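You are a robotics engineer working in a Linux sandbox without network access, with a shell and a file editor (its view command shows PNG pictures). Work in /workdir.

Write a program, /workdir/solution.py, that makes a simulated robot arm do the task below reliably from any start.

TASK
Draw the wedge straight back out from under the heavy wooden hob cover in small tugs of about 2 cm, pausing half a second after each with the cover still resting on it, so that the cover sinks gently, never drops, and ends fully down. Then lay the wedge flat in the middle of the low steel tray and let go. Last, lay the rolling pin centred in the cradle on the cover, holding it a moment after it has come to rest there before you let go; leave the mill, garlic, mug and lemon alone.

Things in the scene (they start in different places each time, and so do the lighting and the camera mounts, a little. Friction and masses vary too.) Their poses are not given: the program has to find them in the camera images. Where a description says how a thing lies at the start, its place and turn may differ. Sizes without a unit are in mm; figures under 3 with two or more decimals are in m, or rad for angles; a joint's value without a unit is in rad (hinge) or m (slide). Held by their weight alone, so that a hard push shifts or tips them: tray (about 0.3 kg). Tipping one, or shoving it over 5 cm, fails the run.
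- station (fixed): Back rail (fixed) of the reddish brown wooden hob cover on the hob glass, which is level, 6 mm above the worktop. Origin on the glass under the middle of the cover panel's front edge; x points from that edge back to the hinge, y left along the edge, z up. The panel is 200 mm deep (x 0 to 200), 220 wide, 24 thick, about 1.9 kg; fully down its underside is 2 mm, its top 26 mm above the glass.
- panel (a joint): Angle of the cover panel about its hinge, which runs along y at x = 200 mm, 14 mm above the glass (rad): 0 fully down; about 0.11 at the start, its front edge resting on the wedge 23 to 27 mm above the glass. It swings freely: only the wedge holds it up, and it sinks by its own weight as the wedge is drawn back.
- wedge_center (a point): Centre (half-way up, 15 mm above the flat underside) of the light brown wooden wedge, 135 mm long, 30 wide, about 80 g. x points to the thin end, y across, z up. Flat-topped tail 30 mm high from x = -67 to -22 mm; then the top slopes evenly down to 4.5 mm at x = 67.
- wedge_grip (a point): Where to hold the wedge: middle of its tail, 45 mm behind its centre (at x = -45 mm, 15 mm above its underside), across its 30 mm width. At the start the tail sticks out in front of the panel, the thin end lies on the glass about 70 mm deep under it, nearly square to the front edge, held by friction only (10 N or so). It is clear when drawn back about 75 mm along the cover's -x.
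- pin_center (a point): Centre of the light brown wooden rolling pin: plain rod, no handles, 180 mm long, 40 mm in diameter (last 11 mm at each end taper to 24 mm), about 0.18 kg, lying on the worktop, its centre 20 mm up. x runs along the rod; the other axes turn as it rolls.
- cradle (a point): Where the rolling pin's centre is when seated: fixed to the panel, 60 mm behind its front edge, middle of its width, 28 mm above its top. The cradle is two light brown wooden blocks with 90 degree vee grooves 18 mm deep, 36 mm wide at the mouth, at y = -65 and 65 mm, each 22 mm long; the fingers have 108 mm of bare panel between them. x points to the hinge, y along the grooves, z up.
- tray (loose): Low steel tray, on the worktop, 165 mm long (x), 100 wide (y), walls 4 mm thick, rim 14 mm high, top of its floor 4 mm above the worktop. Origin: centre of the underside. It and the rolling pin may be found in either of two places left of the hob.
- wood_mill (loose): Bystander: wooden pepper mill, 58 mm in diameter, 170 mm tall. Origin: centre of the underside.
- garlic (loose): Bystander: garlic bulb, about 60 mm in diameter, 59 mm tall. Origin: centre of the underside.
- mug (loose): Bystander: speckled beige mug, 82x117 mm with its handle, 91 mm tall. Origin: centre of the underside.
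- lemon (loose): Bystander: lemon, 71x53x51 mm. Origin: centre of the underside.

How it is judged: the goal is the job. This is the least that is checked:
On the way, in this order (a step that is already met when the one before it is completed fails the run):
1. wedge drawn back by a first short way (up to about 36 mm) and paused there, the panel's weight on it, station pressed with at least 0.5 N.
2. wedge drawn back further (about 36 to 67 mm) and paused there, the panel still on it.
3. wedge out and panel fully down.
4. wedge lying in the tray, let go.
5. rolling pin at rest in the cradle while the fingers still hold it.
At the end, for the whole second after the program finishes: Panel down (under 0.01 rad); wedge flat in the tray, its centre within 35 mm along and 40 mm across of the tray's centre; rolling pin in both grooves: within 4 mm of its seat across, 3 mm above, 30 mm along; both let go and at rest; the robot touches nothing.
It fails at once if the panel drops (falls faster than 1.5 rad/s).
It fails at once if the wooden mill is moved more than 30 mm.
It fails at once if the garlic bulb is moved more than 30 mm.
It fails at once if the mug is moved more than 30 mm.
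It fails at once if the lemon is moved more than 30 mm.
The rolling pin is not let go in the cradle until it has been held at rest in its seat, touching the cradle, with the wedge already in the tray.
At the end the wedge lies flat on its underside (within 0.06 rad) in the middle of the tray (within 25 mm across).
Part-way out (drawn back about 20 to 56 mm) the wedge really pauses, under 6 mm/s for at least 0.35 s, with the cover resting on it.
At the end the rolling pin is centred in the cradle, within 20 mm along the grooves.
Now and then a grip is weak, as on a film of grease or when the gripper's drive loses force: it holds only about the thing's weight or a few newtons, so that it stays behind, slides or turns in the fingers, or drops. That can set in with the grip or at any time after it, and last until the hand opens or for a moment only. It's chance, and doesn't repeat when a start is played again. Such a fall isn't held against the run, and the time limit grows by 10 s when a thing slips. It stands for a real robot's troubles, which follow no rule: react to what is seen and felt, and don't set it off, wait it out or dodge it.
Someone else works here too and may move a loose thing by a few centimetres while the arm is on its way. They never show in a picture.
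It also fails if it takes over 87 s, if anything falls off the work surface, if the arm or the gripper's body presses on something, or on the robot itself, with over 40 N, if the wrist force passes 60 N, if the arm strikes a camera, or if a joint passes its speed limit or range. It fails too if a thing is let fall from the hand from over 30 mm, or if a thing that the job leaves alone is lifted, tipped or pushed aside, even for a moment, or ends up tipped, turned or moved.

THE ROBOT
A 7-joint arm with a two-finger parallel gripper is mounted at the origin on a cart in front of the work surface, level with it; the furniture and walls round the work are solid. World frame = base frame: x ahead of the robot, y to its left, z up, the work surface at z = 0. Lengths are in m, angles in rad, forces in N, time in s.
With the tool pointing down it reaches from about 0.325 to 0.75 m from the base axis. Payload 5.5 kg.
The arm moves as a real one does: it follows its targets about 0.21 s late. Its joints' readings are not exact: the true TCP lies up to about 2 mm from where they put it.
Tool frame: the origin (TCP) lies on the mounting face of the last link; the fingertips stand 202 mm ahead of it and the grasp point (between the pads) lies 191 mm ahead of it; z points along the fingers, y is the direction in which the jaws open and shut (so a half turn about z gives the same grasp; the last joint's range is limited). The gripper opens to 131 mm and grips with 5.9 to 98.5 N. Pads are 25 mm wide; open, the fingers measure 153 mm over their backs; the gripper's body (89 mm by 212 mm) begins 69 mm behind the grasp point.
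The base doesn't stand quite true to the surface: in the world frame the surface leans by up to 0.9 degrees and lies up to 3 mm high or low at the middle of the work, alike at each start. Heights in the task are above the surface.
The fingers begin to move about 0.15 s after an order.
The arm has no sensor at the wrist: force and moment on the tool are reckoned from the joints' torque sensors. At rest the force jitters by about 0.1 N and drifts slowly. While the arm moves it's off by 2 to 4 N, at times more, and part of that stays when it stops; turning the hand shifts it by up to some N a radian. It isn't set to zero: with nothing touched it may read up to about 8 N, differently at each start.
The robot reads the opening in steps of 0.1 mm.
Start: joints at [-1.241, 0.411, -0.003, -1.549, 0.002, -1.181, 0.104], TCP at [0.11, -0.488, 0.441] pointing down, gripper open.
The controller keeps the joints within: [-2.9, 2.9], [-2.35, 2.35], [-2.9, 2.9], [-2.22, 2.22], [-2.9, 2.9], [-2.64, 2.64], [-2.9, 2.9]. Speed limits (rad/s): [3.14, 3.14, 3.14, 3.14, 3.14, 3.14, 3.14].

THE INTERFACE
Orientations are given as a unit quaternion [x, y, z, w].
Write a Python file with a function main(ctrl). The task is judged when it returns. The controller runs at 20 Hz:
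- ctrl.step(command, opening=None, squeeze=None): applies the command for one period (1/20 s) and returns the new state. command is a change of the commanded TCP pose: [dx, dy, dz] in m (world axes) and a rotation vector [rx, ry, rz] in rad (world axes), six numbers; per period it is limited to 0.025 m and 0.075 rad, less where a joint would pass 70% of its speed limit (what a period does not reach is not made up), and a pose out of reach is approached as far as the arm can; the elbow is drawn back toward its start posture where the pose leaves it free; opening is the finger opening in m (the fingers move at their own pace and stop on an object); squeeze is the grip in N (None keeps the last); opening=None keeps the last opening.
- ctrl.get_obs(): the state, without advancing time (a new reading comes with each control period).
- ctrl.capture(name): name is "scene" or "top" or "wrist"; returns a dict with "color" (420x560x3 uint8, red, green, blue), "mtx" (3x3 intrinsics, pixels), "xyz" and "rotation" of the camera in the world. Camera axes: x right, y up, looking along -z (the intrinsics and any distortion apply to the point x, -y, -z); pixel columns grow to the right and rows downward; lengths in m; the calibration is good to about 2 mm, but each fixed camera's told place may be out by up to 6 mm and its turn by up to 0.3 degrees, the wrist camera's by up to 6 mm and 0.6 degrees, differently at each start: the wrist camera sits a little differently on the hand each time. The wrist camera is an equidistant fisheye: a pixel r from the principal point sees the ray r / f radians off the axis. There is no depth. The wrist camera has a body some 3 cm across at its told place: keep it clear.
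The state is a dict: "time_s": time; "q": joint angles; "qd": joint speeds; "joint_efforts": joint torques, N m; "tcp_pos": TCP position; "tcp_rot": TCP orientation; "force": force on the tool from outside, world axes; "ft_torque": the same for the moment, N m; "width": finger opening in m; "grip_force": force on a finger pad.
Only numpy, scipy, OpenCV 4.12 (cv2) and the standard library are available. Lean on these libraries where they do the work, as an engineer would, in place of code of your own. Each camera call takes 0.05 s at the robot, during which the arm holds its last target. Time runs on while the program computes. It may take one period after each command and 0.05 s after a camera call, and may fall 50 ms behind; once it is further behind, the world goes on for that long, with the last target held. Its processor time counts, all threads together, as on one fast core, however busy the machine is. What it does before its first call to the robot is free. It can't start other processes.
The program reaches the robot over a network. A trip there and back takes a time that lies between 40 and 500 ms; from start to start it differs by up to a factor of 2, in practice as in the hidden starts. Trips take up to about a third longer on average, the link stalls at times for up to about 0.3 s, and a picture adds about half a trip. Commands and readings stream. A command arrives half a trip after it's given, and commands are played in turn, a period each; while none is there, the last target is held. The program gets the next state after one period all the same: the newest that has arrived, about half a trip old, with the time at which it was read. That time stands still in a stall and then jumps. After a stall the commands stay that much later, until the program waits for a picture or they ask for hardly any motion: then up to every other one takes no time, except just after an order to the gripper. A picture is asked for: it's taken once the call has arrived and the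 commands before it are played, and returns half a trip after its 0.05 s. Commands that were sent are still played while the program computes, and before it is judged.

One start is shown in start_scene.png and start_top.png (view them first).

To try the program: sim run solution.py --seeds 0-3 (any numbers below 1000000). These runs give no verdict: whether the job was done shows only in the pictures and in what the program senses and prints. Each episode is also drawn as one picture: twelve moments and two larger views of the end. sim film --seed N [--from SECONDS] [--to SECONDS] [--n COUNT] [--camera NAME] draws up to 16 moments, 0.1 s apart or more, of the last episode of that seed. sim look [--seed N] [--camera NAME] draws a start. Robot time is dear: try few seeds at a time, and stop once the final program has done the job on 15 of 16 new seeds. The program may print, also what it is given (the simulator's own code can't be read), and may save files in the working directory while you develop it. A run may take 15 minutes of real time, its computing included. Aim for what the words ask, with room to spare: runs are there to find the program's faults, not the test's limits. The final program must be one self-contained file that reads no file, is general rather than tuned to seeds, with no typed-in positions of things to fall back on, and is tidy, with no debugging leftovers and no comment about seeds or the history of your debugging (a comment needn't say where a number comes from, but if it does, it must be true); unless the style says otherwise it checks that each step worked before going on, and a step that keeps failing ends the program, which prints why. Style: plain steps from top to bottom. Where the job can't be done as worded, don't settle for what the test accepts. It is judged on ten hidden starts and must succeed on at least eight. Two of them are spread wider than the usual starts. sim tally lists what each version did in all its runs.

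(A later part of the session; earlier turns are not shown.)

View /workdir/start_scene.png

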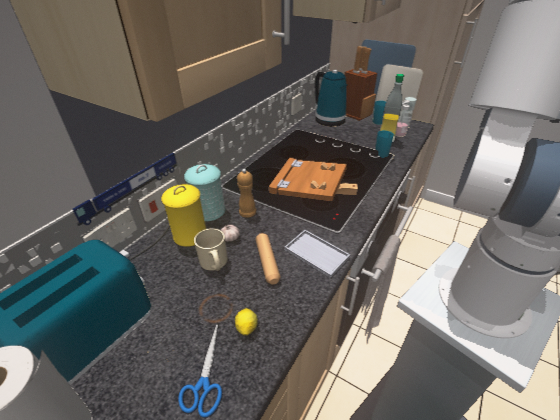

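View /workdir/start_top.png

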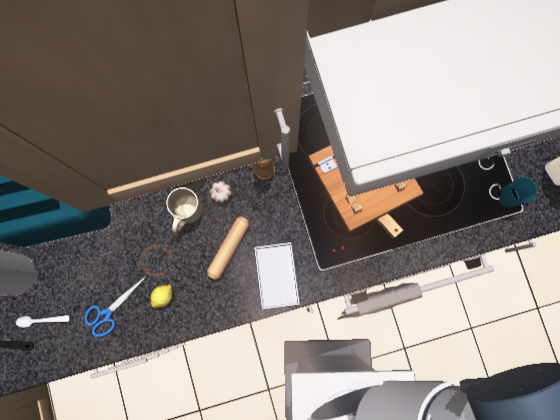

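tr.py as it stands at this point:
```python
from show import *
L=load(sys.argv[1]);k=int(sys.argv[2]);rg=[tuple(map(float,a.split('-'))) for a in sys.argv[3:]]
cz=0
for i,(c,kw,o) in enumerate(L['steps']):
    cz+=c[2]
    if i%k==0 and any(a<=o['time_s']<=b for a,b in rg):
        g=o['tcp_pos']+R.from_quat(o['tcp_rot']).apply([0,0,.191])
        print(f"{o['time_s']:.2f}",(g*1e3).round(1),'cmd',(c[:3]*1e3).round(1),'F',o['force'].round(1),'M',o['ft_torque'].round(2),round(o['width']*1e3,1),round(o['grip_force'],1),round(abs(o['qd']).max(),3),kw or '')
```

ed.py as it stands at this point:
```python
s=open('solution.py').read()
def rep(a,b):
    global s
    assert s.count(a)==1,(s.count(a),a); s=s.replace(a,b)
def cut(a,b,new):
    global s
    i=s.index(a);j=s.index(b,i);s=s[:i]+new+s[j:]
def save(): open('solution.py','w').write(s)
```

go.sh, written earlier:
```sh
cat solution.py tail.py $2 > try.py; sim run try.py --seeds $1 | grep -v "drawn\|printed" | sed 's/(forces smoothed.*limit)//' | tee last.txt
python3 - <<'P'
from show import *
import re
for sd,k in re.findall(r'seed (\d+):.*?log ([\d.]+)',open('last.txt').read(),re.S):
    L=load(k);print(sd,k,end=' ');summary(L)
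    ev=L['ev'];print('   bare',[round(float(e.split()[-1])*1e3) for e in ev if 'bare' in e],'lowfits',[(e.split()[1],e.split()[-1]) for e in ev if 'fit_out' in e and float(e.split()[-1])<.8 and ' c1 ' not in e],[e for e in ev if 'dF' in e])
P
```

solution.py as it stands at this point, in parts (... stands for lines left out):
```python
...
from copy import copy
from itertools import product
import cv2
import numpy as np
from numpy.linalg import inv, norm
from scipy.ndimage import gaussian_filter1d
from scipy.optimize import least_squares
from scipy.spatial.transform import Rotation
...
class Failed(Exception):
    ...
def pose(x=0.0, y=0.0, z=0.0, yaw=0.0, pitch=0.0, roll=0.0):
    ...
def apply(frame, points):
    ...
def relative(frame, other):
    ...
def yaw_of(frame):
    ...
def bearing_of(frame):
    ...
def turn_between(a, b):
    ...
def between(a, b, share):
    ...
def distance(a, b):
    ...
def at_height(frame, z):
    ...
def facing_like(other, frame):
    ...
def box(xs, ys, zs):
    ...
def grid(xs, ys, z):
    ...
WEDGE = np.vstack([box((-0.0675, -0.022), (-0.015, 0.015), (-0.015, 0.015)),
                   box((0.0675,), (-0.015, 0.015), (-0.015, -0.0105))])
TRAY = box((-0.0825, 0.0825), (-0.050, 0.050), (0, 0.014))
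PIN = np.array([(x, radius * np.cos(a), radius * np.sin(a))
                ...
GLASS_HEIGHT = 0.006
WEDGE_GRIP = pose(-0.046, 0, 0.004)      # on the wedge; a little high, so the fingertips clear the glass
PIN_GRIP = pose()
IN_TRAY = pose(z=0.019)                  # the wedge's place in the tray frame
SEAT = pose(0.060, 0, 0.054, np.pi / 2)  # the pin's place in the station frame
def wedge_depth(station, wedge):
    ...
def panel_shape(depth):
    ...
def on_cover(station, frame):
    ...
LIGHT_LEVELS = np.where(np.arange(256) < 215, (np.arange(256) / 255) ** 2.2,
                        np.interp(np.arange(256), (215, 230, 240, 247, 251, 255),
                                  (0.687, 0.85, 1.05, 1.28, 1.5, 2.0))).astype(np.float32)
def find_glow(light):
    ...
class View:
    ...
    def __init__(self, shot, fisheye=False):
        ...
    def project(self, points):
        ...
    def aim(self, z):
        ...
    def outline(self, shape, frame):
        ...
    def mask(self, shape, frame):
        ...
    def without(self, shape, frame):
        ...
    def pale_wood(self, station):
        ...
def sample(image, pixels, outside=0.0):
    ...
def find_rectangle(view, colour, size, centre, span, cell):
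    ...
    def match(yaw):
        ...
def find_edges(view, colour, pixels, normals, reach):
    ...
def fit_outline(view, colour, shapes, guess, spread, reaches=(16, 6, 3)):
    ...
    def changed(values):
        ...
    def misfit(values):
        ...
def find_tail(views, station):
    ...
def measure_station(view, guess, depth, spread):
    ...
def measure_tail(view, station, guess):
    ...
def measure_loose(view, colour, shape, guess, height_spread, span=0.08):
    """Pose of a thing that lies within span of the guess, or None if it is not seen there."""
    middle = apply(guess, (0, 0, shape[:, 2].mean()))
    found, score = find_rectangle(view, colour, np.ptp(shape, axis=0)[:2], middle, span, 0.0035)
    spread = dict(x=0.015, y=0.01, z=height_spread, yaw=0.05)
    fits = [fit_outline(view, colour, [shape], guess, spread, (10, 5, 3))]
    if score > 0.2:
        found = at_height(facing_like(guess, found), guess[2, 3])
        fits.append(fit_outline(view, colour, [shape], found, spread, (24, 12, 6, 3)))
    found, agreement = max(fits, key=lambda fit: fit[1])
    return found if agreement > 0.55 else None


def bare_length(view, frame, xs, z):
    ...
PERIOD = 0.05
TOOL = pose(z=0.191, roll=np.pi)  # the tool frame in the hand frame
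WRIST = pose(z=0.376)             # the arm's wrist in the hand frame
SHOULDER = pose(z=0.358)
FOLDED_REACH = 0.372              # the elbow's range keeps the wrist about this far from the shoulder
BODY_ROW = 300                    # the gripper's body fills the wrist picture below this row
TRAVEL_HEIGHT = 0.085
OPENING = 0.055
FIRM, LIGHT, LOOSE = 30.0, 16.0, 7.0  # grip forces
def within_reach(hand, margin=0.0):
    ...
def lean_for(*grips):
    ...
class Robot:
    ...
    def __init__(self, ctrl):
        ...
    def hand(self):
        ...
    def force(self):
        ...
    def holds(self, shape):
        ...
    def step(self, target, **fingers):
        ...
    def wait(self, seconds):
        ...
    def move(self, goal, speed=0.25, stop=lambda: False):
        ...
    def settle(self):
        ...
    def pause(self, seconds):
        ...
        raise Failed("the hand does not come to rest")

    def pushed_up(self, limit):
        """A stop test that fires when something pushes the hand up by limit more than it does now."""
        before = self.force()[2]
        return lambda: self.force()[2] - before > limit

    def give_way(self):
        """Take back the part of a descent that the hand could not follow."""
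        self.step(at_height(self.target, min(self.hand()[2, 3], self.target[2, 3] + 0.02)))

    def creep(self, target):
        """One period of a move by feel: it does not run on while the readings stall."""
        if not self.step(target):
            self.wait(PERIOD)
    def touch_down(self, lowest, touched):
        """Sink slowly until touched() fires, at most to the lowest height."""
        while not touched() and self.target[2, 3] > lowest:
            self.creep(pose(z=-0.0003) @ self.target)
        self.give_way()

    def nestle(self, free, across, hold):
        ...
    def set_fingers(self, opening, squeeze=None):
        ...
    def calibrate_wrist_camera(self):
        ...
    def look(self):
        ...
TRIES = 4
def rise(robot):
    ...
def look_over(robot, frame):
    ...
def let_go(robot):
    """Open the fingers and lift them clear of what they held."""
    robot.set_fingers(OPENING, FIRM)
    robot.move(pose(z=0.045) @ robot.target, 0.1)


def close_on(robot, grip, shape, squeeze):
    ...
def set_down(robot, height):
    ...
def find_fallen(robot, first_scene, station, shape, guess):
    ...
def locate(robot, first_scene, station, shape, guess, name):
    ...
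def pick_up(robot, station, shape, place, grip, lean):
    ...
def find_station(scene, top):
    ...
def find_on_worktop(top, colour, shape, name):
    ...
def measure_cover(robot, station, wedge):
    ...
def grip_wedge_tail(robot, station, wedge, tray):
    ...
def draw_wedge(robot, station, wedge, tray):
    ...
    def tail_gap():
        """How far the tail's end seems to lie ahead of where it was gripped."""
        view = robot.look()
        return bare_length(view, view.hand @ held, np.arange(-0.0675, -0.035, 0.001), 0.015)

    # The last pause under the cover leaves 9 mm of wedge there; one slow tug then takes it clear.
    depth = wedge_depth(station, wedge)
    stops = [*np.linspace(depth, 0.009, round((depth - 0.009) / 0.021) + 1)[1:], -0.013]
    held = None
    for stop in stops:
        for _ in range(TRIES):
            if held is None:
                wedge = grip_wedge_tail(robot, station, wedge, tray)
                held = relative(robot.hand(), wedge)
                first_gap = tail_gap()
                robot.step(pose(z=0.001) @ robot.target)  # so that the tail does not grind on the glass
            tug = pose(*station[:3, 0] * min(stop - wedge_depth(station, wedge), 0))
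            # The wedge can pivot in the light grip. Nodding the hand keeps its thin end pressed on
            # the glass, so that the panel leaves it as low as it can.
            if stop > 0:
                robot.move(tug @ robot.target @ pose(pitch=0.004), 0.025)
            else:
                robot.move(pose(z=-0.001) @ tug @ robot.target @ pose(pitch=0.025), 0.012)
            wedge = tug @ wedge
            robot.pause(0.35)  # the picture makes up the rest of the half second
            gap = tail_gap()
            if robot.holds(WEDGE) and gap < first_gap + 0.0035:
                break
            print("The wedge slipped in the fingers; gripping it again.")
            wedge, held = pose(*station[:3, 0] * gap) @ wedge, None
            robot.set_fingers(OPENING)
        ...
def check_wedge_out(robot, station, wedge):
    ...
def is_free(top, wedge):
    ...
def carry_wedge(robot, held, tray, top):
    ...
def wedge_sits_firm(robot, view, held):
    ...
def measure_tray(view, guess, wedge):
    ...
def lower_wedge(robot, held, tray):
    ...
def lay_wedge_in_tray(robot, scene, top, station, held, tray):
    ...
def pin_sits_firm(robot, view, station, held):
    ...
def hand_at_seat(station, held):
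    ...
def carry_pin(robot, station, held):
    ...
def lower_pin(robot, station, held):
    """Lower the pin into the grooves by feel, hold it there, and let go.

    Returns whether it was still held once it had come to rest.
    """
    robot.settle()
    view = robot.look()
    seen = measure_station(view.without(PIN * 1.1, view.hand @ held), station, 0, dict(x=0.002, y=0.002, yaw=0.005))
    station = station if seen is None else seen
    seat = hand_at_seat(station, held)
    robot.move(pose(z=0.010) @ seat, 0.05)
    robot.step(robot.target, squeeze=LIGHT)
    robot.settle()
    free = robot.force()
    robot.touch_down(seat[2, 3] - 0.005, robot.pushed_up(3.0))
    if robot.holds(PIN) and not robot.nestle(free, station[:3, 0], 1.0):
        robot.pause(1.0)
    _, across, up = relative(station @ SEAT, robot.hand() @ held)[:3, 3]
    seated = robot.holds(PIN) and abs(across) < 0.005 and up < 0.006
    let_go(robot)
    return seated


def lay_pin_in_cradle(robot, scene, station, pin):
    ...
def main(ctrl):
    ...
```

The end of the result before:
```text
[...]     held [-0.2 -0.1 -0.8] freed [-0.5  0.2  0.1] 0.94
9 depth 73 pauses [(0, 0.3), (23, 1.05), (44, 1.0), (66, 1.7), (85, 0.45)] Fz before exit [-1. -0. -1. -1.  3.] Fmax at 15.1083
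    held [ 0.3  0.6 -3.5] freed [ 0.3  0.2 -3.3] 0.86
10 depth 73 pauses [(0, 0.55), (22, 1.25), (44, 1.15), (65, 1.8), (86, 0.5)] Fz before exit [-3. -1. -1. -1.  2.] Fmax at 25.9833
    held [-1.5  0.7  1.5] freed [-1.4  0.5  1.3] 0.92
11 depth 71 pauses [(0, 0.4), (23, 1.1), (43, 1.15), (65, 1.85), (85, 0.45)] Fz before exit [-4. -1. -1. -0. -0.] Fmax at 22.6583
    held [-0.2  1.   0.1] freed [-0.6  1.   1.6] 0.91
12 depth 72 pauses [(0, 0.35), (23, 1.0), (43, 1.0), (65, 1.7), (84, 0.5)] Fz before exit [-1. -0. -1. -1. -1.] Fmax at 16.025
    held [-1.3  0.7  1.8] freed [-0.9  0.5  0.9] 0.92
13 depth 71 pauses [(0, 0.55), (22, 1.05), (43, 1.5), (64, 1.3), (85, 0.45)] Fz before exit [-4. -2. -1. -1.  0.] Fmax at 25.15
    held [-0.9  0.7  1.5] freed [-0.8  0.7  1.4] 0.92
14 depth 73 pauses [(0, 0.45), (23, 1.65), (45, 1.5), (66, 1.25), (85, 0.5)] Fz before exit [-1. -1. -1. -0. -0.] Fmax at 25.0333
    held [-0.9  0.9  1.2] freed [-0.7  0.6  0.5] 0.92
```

```bash
cd /workdir; python3 tr.py 19855 2 22.5-26 40-45.2; python3 show.py 19832 19 34
```

View /workdir/m.png

```text
22.74 [381.9 193.1  42.9] cmd [-0.  -0.  -0.3] F [0.3 6.1 2.2] M [ 0.4   0.74 -0.83] 29.9 30.0 0.014 
22.85 [381.9 193.   42.8] cmd [ 0.5  0.2 -1.6] F [0.3 6.  2.2] M [ 0.41  0.74 -0.85] 29.9 30.0 0.007 
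22.95 [382.1 193.1  42.6] cmd [ 0.4  0.2 -2.2] F [0.3 5.9 2.2] M [ 0.38  0.73 -0.83] 29.9 30.0 0.027 
23.05 [382.7 194.   42. ] cmd [ 0.  -0.1 -2. ] F [0.2 5.7 2. ] M [ 0.38  0.71 -0.84] 29.9 30.0 0.06 
23.07 [382.9 194.3  41.8] cmd [-0.1 -0.1 -1. ] F [0.2 5.8 1.8] M [ 0.37  0.7  -0.82] 29.9 30.0 0.068 
23.25 [384.2 195.1  36.5] cmd [0. 0. 0.] F [-0.2  5.9  1.2] M [ 0.38  0.63 -0.82] 29.9 30.0 0.075 {'squeeze': 16.0}
23.35 [383.8 194.3  33.8] cmd [ 0.   0.  -0.3] F [-0.   5.6  1.3] M [ 0.36  0.67 -0.83] 29.9 30.0 0.035 
23.45 [384.2 194.3  32.4] cmd [ 0.   0.  -0.3] F [0.1 6.1 1.8] M [ 0.4   0.67 -0.84] 30.0 16.0 0.054 
23.55 [383.9 194.2  30.7] cmd [ 0.   0.  -0.3] F [-0.3  5.9  1.7] M [ 0.38  0.72 -0.82] 30.0 16.0 0.033 
23.65 [383.7 194.1  29.7] cmd [ 0.   0.  -0.3] F [-0.4  5.6  1.5] M [ 0.38  0.69 -0.79] 30.0 16.0 0.026 
23.71 [383.7 194.1  29.3] cmd [ 0.   0.  -0.3] F [-0.2  5.6  1.6] M [ 0.38  0.69 -0.8 ] 30.0 16.0 0.021 
23.71 [383.7 194.1  29.3] cmd [0. 0. 0.] F [-0.2  5.6  1.6] M [ 0.38  0.69 -0.8 ] 30.0 16.0 0.021 
23.95 [383.7 194.1  27.8] cmd [ 0.   0.  -0.3] F [-0.7  5.7  1.7] M [ 0.36  0.7  -0.78] 30.0 16.0 0.019 
24.05 [383.7 194.   27.2] cmd [ 0.   0.  -0.3] F [-0.7  5.6  1.4] M [ 0.36  0.66 -0.76] 30.0 16.0 0.017 
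24.15 [383.7 194.   26.6] cmd [ 0.   0.  -0.3] F [-0.9  5.6  1.1] M [ 0.36  0.63 -0.76] 30.0 16.0 0.014 
24.25 [383.7 194.   26.3] cmd [ 0.   0.  -0.3] F [-0.9  5.5  1.2] M [ 0.36  0.63 -0.77] 30.0 16.0 0.012 
24.34 [383.8 194.   26. ] cmd [ 0.   0.  -0.3] F [-0.7  5.5  1.2] M [ 0.35  0.63 -0.75] 30.0 16.0 0.015 
24.45 [383.7 194.   25.4] cmd [ 0.   0.  -0.3] F [-1.   5.4  1.3] M [ 0.35  0.66 -0.73] 30.0 16.0 0.016 
24.54 [383.7 194.   24.9] cmd [ 0.   0.  -0.3] F [-0.8  5.4  1.3] M [ 0.34  0.65 -0.74] 30.0 16.0 0.018 
24.65 [383.7 194.   24.2] cmd [ 0.   0.  -0.3] F [-0.9  5.6  1.8] M [ 0.34  0.57 -0.75] 30.0 16.0 0.02 
24.74 [384.  194.   23.9] cmd [ 0.   0.  -0.3] F [-1.6  5.5  3.9] M [ 0.28  0.33 -0.76] 30.0 16.0 0.02 
24.85 [384.2 194.   23.5] cmd [ 0.   0.  -0.3] F [-4.3  6.  13.4] M [ 0.41  0.45 -0.74] 30.0 16.0 0.01 
24.95 [384.6 194.   23.4] cmd [0. 0. 0.] F [-6.   5.7 21.4] M [ 0.31  0.44 -0.8 ] 30.0 16.0 0.018 {'opening': 0.055, 'squeeze': 30.0}
25.05 [385.  194.   23.3] cmd [0. 0. 0.] F [-7.3  5.5 29.2] M [ 0.24  0.5  -0.82] 30.0 16.0 0.017 
25.15 [385.3 193.9  23.1] cmd [0. 0. 0.] F [-13.6   8.   49.3] M [ 0.66  0.88 -0.74] 29.9 30.1 0.012 
25.25 [385.3 193.9  23.2] cmd [0. 0. 0.] F [-11.5   6.8  41.1] M [ 0.39  0.88 -0.8 ] 29.9 30.0 0.018 
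25.35 [384.3 193.6  21.7] cmd [0. 0. 0.] F [-1.   5.9  0.3] M [ 0.34  0.59 -0.8 ] 36.4 0.0 0.027 
25.45 [384.8 193.6  22.4] cmd [0. 0. 0.] F [-0.1  6.5  2.2] M [ 0.39  0.44 -0.78] 51.9 0.0 0.031 
25.54 [383.9 192.9  22.2] cmd [0.6 0.4 1.4] F [-0.6  5.7  2.4] M [ 0.34  0.55 -0.76] 54.5 0.0 0.015 
25.65 [383.5 192.6  22. ] cmd [0.4 0.3 6. ] F [-0.8  5.3  2. ] M [ 0.33  0.61 -0.79] 54.9 0.0 0.011 
25.75 [383.8 192.9  22.6] cmd [-0.9 -0.7  7.8] F [-0.6  5.7  2. ] M [ 0.35  0.59 -0.77] 55.0 0.0 0.02 
25.85 [383.8 192.9  23.2] cmd [0. 0. 6.] F [-0.6  5.7  2. ] M [ 0.33  0.59 -0.78] 55.0 0.0 0.023 
25.95 [382.3 192.9  24.3] cmd [0.  0.  1.4] F [-0.1  5.5  1.6] M [ 0.31  0.54 -0.84] 55.0 0.0 0.139 
40.01 [648.7  13.4  70. ] cmd [ 0.   0.  -0.3] F [3.  6.4 0.3] M [-0.41 -0.14  0.76] 39.7 16.0 0.04 
40.11 [648.8  13.4  69.7] cmd [ 0.   0.  -0.3] F [2.9 6.3 0.5] M [-0.41 -0.15  0.76] 39.7 16.0 0.04 
40.21 [648.7  13.4  69.1] cmd [ 0.   0.  -0.3] F [3.  6.3 0.6] M [-0.42 -0.15  0.78] 39.7 16.0 0.039 
40.31 [648.5  13.4  68.5] cmd [ 0.   0.  -0.3] F [3.1 6.1 0.6] M [-0.42 -0.16  0.79] 39.7 16.0 0.037 
40.41 [648.4  13.4  67.9] cmd [ 0.   0.  -0.3] F [3.2 6.  0.6] M [-0.43 -0.16  0.78] 39.7 16.0 0.036 
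40.51 [648.2  13.4  67.3] cmd [ 0.   0.  -0.3] F [3.  5.9 0.5] M [-0.44 -0.15  0.75] 39.7 16.0 0.034 
40.61 [648.1  13.4  66.7] cmd [ 0.   0.  -0.3] F [3.3 5.8 0.6] M [-0.44 -0.18  0.79] 39.7 16.0 0.033 
40.71 [647.9  13.5  66.1] cmd [ 0.   0.  -0.3] F [3.5 5.9 0.6] M [-0.43 -0.18  0.82] 39.7 16.0 0.031 
40.80 [647.7  13.5  65.6] cmd [ 0.   0.  -0.3] F [3.3 6.  0.7] M [-0.44 -0.18  0.82] 39.7 16.0 0.03 
40.91 [647.9  13.5  64.9] cmd [ 0.   0.  -0.3] F [3.5 6.1 0.5] M [-0.43 -0.19  0.82] 39.7 16.0 0.029 
41.01 [648.   13.4  64.3] cmd [ 0.   0.  -0.3] F [3.5 6.1 0.7] M [-0.43 -0.19  0.83] 39.7 16.0 0.028 
41.11 [648.1  13.4  63.7] cmd [ 0.   0.  -0.3] F [3.4 6.2 0.5] M [-0.41 -0.17  0.83] 39.7 16.0 0.027 
41.21 [648.1  13.4  63.1] cmd [ 0.   0.  -0.3] F [3.4 6.3 0.5] M [-0.41 -0.17  0.84] 39.7 16.0 0.025 
41.24 [648.2  13.4  62.9] cmd [ 0.   0.  -0.3] F [3.1 6.4 0.5] M [-0.39 -0.17  0.84] 39.7 16.0 0.025 
41.41 [648.3  13.4  62. ] cmd [ 0.   0.  -0.3] F [3.6 6.5 0.7] M [-0.37 -0.23  0.84] 39.7 16.0 0.024 
41.51 [648.5  13.5  61.6] cmd [ 0.   0.  -0.3] F [3.3 6.6 3.8] M [-0.15 -0.12  0.78] 39.7 16.0 0.022 
41.61 [648.6  13.6  61.5] cmd [-0.  -0.  -0.3] F [1.6 6.6 9.2] M [0.26 0.13 0.81] 39.7 16.0 0.022 
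41.70 [648.6  13.6  61.5] cmd [-0.1 -0.   0.1] F [ 0.1  6.6 13.6] M [0.52 0.41 0.91] 39.7 16.0 0.022 
41.80 [648.6  13.6  61.4] cmd [-0.1 -0.   0.1] F [-1.1  6.3 17.8] M [0.8  0.69 0.99] 39.7 16.0 0.02 
41.91 [648.6  13.6  61.4] cmd [-0.1 -0.  -0.1] F [-1.6  6.5 15. ] M [0.61 0.82 1.06] 39.7 16.0 0.018 
42.01 [648.6  13.6  61.5] cmd [-0.  -0.  -0.1] F [-1.3  6.5 12.4] M [0.44 0.77 1.07] 39.7 16.0 0.019 
42.11 [648.6  13.6  61.5] cmd [ 0.  0. -0.] F [-0.4  6.9 10.6] M [0.34 0.63 1.04] 39.7 16.0 0.017 
42.21 [648.6  13.6  61.5] cmd [-0.  -0.  -0.1] F [0.3 6.9 8.7] M [0.25 0.46 1.  ] 39.7 16.0 0.016 
42.31 [648.6  13.5  61.5] cmd [ 0.1  0.  -0. ] F [1.2 7.4 7. ] M [0.17 0.29 0.93] 39.7 16.0 0.016 
42.41 [648.6  13.5  61.5] cmd [ 0.   0.  -0.1] F [2.3 7.3 4.7] M [0.06 0.07 0.84] 39.7 16.0 0.014 
42.51 [648.6  13.4  61.7] cmd [ 0.1  0.  -0.1] F [3.6 7.  2.3] M [-0.12 -0.22  0.76] 39.7 16.0 0.019 
42.61 [648.5  13.1  61.8] cmd [ 0.1  0.  -0.1] F [4.5 6.7 1.4] M [-0.23 -0.37  0.81] 39.7 16.0 0.014 
42.71 [648.4  13.   62. ] cmd [ 0.   0.  -0.1] F [4.3 6.7 0.9] M [-0.31 -0.37  0.85] 39.7 16.0 0.014 
42.81 [648.2  13.   62.2] cmd [-0. -0. -0.] F [4.1 6.4 0.8] M [-0.37 -0.27  0.87] 39.7 16.0 0.013 
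42.91 [648.3  13.1  62. ] cmd [-0. -0. -0.] F [4.2 6.6 1.5] M [-0.32 -0.32  0.86] 39.7 16.0 0.014 
43.01 [648.5  13.2  61.8] cmd [ 0.  0. -0.] F [4.3 6.4 2.3] M [-0.28 -0.33  0.81] 39.7 16.0 0.012 
43.11 [648.5  13.2  61.7] cmd [ 0.  0. -0.] F [4.3 6.3 3.3] M [-0.19 -0.38  0.79] 39.7 16.0 0.012 
43.21 [648.6  13.3  61.7] cmd [0. 0. 0.] F [4.5 6.3 4.5] M [-0.12 -0.39  0.75] 39.7 16.0 0.011 
43.31 [648.6  13.3  61.6] cmd [-0. -0. -0.] F [4.5 6.3 5.4] M [-0.07 -0.41  0.72] 39.7 16.0 0.011 
43.41 [648.6  13.3  61.6] cmd [-0. -0.  0.] F [4.4 6.5 6.4] M [ 0.01 -0.41  0.69] 39.7 16.0 0.01 
43.51 [648.6  13.3  61.6] cmd [0. 0. 0.] F [4.4 6.2 7.1] M [ 0.06 -0.4   0.67] 39.7 16.0 0.01 
43.61 [648.6  13.3  61.6] cmd [0. 0. 0.] F [4.3 6.2 7.3] M [ 0.06 -0.41  0.68] 39.7 16.0 0.009 
43.71 [648.6  13.3  61.6] cmd [-0. -0. -0.] F [4.4 6.3 7.1] M [ 0.06 -0.39  0.68] 39.7 16.0 0.009 
43.80 [648.6  13.3  61.6] cmd [-0. -0. -0.] F [4.2 6.3 7.3] M [ 0.04 -0.38  0.68] 39.7 16.0 0.009 
43.90 [648.6  13.3  61.6] cmd [ 0.  0. -0.] F [4.2 6.2 7.1] M [ 0.04 -0.37  0.68] 39.7 16.0 0.008 
44.01 [648.7  13.3  61.5] cmd [ 0.  0. -0.] F [4.1 6.3 7.3] M [ 0.05 -0.36  0.67] 39.7 16.0 0.008 
44.11 [648.7  13.4  61.5] cmd [ 0.  0. -0.] F [4.1 6.2 7.4] M [ 0.05 -0.34  0.66] 39.7 16.0 0.008 
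44.21 [648.7  13.4  61.5] cmd [-0. -0. -0.] F [4.  6.1 7.6] M [ 0.08 -0.32  0.67] 39.7 16.0 0.007 
44.31 [648.7  13.4  61.5] cmd [-0. -0. -0.] F [3.7 6.1 7.9] M [ 0.09 -0.29  0.69] 39.7 16.0 0.007 
44.71 [648.7  13.4  61.5] cmd [0. 0. 0.] F [3.6 6.2 8.4] M [ 0.12 -0.24  0.7 ] 39.7 16.0 0.005 {'opening': 0.055, 'squeeze': 30.0}
44.81 [648.7  13.4  61.5] cmd [0. 0. 0.] F [3.5 6.1 8.6] M [ 0.12 -0.22  0.69] 39.6 30.0 0.002 
44.91 [648.4  13.3  61.2] cmd [0. 0. 0.] F [3.9 5.7 2.2] M [-0.33 -0.23  0.84] 42.2 0.0 0.019 
45.01 [647.9  13.4  60.5] cmd [0. 0. 0.] F [3.6 6.2 1.8] M [-0.32 -0.21  0.84] 53.2 0.0 0.008 
19.15 c14 bare_length: 0.001
19.98 c15 bare_length: 0.001
20.71 c16 find_rectangle: [436.9, 237.0, 7.0] [-0.209, 0.0, 0.0] | 0.381
20.71 c16 fit_outline: [426.9, 262.0, 0.0] [-0.244, 0.0, 0.0] | 0.000
20.71 c16 fit_outline: [423.4, 241.2, -0.8] [-0.248, 0.0, 0.0] | 0.714
20.71 c16 measure_tray: [423.4, 241.2, -0.8] [-0.248, 0.0, 0.0]
20.71 c16 bare_length: 0.001
22.23 c17 find_rectangle: [422.9, 240.7, 6.2] [-0.279, 0.0, 0.0] | 0.379
22.23 c17 fit_outline: [423.3, 240.9, -0.4] [-0.246, 0.0, 0.0] | 0.621
22.23 c17 fit_outline: [440.0, 236.7, -0.5] [-0.245, 0.0, 0.0] | 0.570
22.23 c17 measure_tray: [423.3, 240.9, -0.4] [-0.246, 0.0, 0.0]
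22.23 c17 bare_length: 0.001
24.65 c17 lower_wedge: [423.3, 240.9, -0.4] [-0.246, 0.0, 0.0]
25.74 c18 find_rectangle: [419.8, 240.9, 14.3] [-0.209, 0.0, 0.0] | 0.875
25.74 c18 fit_outline: [424.0, 240.5, 24.0] [-0.247, 0.0, 0.0] | 0.907
25.74 c18 fit_outline: [424.0, 240.5, 24.0] [-0.247, 0.0, 0.0] | 0.907
25.74 c18 locate: [424.0, 240.5, 24.0] [-0.247, 0.0, 0.0]
25.74 c19 find_rectangle: [405.3, 247.4, 6.6] [-0.279, 0.0, 0.0] | 0.433
25.74 c19 fit_outline: [424.8, 241.1, -0.5] [-0.247, 0.0, 0.0] | 0.559
25.74 c19 fit_outline: [400.6, 247.2, -0.5] [-0.248, 0.0, 0.0] | 1.000
25.74 c19 measure_tray: [400.6, 247.2, -0.5] [-0.248, 0.0, 0.0]
26.90 c20 fit_outline: [424.4, 240.1, 24.0] [-0.248, 0.0, 0.0] | 0.907
28.87 c20 close_on: True
28.87 c20 pick_up: [44.0, 0.0, -16.2] [0.0, 0.26, 0.0]
29.57 c21 bare_length: 0.000
30.04 c22 bare_length: 0.000
30.48 c23 find_rectangle: [414.1, 243.2, 6.5] [-0.279, 0.0, 0.0] | 0.422
30.48 c23 fit_outline: [400.4, 247.2, -0.5] [-0.246, 0.0, 0.0] | 1.000
30.48 c23 fit_outline: [400.4, 247.2, -0.5] [-0.246, 0.0, 0.0] | 1.000
30.48 c23 measure_tray: [400.4, 247.2, -0.5] [-0.246, 0.0, 0.0]
30.48 c23 bare_length: 0.000
31.55 c24 find_rectangle: [410.4, 243.2, 6.5] [-0.279, 0.0, 0.0] | 0.438
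31.55 c24 fit_outline: [400.3, 246.9, -0.4] [-0.246, 0.0, 0.0] | 0.985
31.55 c24 fit_outline: [400.3, 246.9, -0.4] [-0.246, 0.0, 0.0] | 0.985
31.55 c24 measure_tray: [400.3, 246.9, -0.4] [-0.246, 0.0, 0.0]
31.55 c24 bare_length: 0.000
clear 0.068 at 44.8 qmin [-1.24  0.24 -0.61 -2.14 -0.09 -1.18 -2.24] qmax [ 1.38  0.88  0.44 -1.23  0.47 -0.24  1.17]
```

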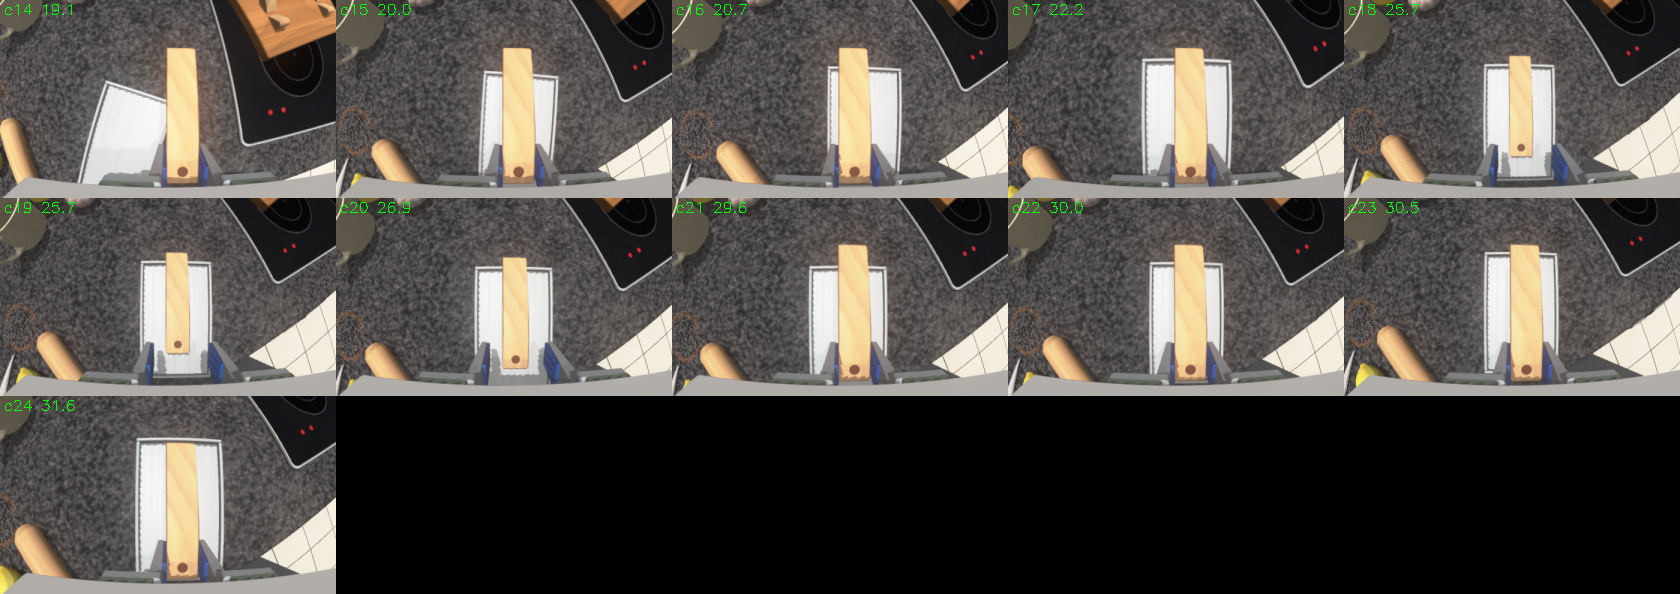

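```bash
cd /workdir; python3 - <<'E'
from ed import *
cut("    if score > 0.2:\n","    found, agreement = max(fits",'''    found = at_height(facing_like(guess, found), guess[2, 3])
    for x in (0, -0.02, -0.04, 0.02):  # with one end hidden, the match says little about the place lengthwise
        if score > 0.2 and fits[-1][1] < 0.95:
            fits.append(fit_outline(view, colour, [shape], found @ pose(x), spread, (24, 12, 6, 3)))
''')
rep("robot.set_fingers(OPENING, FIRM)","robot.set_fingers(OPENING)")
rep('''    def give_way(self):
        """Take back the part of a descent that the hand could not follow."""
        self.step(at_height(self.target, min(self.hand()[2, 3], self.target[2, 3] + 0.02)))''','''    def give_way(self, ease=0.0):
        """Take back the part of a descent that the hand could not follow, and ease more."""
        self.step(at_height(self.target, min(self.hand()[2, 3] + ease, self.target[2, 3] + 0.02)))''')
rep('''touched):
        """Sink slowly until touched() fires, at most to the lowest height."""''','''touched, ease=0.002):
        """Sink slowly until touched() fires, at most to the lowest height, then ease off."""''')
rep('''pose(z=-0.0003) @ self.target)
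        self.give_way()''','''pose(z=-0.00025) @ self.target)
        self.give_way(ease)''')
rep("robot.pushed_up(3.0))\n    if robot.holds(PIN)","robot.pushed_up(3.0), ease=0.0)\n    if robot.holds(PIN)")
save()
E
cat > inj.py <<'E'

# ---- fault injection: (function, delay, opening, duration)
_F=dict(on=None,user=None)
def _arm(n,delay,op,dur):
    g=globals()[n];done=[]
    def w(*a,**k):
        if not done: done.append(1);_F['on']=(_T[0]+delay,op,dur,[])
        return g(*a,**k)
    globals()[n]=w
_st=_P.step
def _st2(s,cmd,**k):
    f=_F['on']
    if f and f[3] and k.get('opening'): _F['on']=f=None
    if f and _T[0]>=f[0]:
        if not f[3]: f[3].append(1);print('INJECT',f[:3]);k=dict(k,opening=f[1])
        elif _T[0]>=f[0]+f[2]: k=dict(k,opening=0.0);_F['on']=None
    return _st(s,cmd,**k)
_P.step=_st2
E
(cat inj.py; echo "_arm('draw_wedge',5.8,.0315,99);_arm('carry_pin',0,.042,.9)") > iA.py
(cat inj.py; echo "_arm('carry_wedge',2.7,.0302,.3);_arm('lower_pin',1.2,.044,.4)") > iB.py
(cat inj.py; echo "_arm('carry_wedge',2.0,.036,.6);_arm('carry_pin',2.6,.044,.4)") > iC.py
for p in "A 15" "B 16" "C 17"; do set -- $p; bash go.sh $2 i$1.py; done
```

```text
seed 15: ran (56.97 s, 0.53 s of it while the program computed)
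  peaks : {'wrist_N': 20.27, 'joint_speed': 0.48}
    9.4 INJECT (9.3417, 0.0315, 99)
    12.2 The wedge slipped in the fingers; gripping it again.
    36.3 INJECT (36.3, 0.042, 0.9)
    37.0 The rolling pin slipped on the way; setting it down to grip it again.
    55.4 Done: cover down, wedge in the tray, rolling pin in the cradle.
    log 19964.957
1 run
15 19964.957 clear 0.059 at 45.9333 qmin [-1.24  0.21 -0.38 -2.15 -0.05 -1.18 -2.1 ] qmax [ 1.13  0.84  0.47 -1.33  0.28 -0.34  0.73]
   bare [0, 0, 17, 0, 0, 0, 1, 1, 0, 0, 1, 1, 1, 1] lowfits [('c3', '0.766'), ('c3', '0.574'), ('c3', '0.777'), ('c3', '0.777'), ('c25', '0.539')] ['54.26 dF [ 1.7512 -0.774   5.7008]']
seed 16: ran (68.46 s, 0.97 s of it while the program computed)
  peaks : {'wrist_N': 12.89, 'joint_speed': 0.49}; upsets: ['tray was moved 20 mm at 18.1 s']
    18.3 INJECT (18.2167, 0.0302, 0.3)
    18.8 The wedge slipped on the way; setting it down to grip it again.
    27.7 The wedge slipped on the way; setting it down to grip it again.
    48.4 INJECT (48.3417, 0.044, 0.4)
    66.8 Done: cover down, wedge in the tray, rolling pin in the cradle.
    log 20052.785
1 run
16 20052.785 clear 0.084 at 44.4583 qmin [-1.24  0.25 -0.41 -2.11 -0.06 -1.28 -2.27] qmax [ 1.15  0.91  0.41 -1.15  0.32 -0.28  0.94]
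   bare [0, 0, 0, 1, 1, 1, 0, 0, 17, 2, 2, 4, 6] lowfits [('c15', '0.000'), ('c15', '0.688'), ('c15', '0.475'), ('c15', '0.507'), ('c15', '0.688'), ('c16', '0.278'), ('c16', '0.683'), ('c16', '0.683'), ('c16', '0.244'), ('c16', '0.683'), ('c17', '0.663'), ('c22', '0.651'), ('c22', '0.651'), ('c22', '0.532'), ('c22', '0.529'), ('c22', '0.651'), ('c32', '0.647'), ('c39', '0.516')] ['54.61 dF [-1.9     1.1483  7.6343]', '65.66 dF [-1.718  -0.0568  6.931 ]']
seed 17: ran (59.08 s, 0.88 s of it while the program computed)
  peaks : {'wrist_N': 11.82, 'joint_speed': 0.51}
    17.5 INJECT (17.4417, 0.036, 0.6)
    17.8 The wedge slipped on the way; setting it down to grip it again.
    39.0 INJECT (39.0167, 0.044, 0.4)
    39.5 The rolling pin slipped on the way; setting it down to grip it again.
    57.5 Done: cover down, wedge in the tray, rolling pin in the cradle.
    log 20132.906
1 run
17 20132.906 clear 0.077 at 48.0417 qmin [-1.24  0.27 -0.45 -2.12 -0.05 -1.18 -2.35] qmax [ 1.18  0.83  0.44 -1.33  0.41 -0.34  0.89]
   bare [1, 1, 1, 1, 1, 0, 0, 0, 0, 0, 0, 0, 0, 0, 0] lowfits [('c14', '0.000'), ('c14', '0.694'), ('c14', '0.694'), ('c14', '0.613'), ('c14', '0.708'), ('c15', '0.677'), ('c15', '0.675'), ('c15', '0.675'), ('c15', '0.498'), ('c15', '0.675'), ('c16', '0.698'), ('c29', '0.067'), ('c30', '0.052'), ('c39', '0.533')] ['56.25 dF [ 0.2582  0.6687 -0.546 ]']
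```

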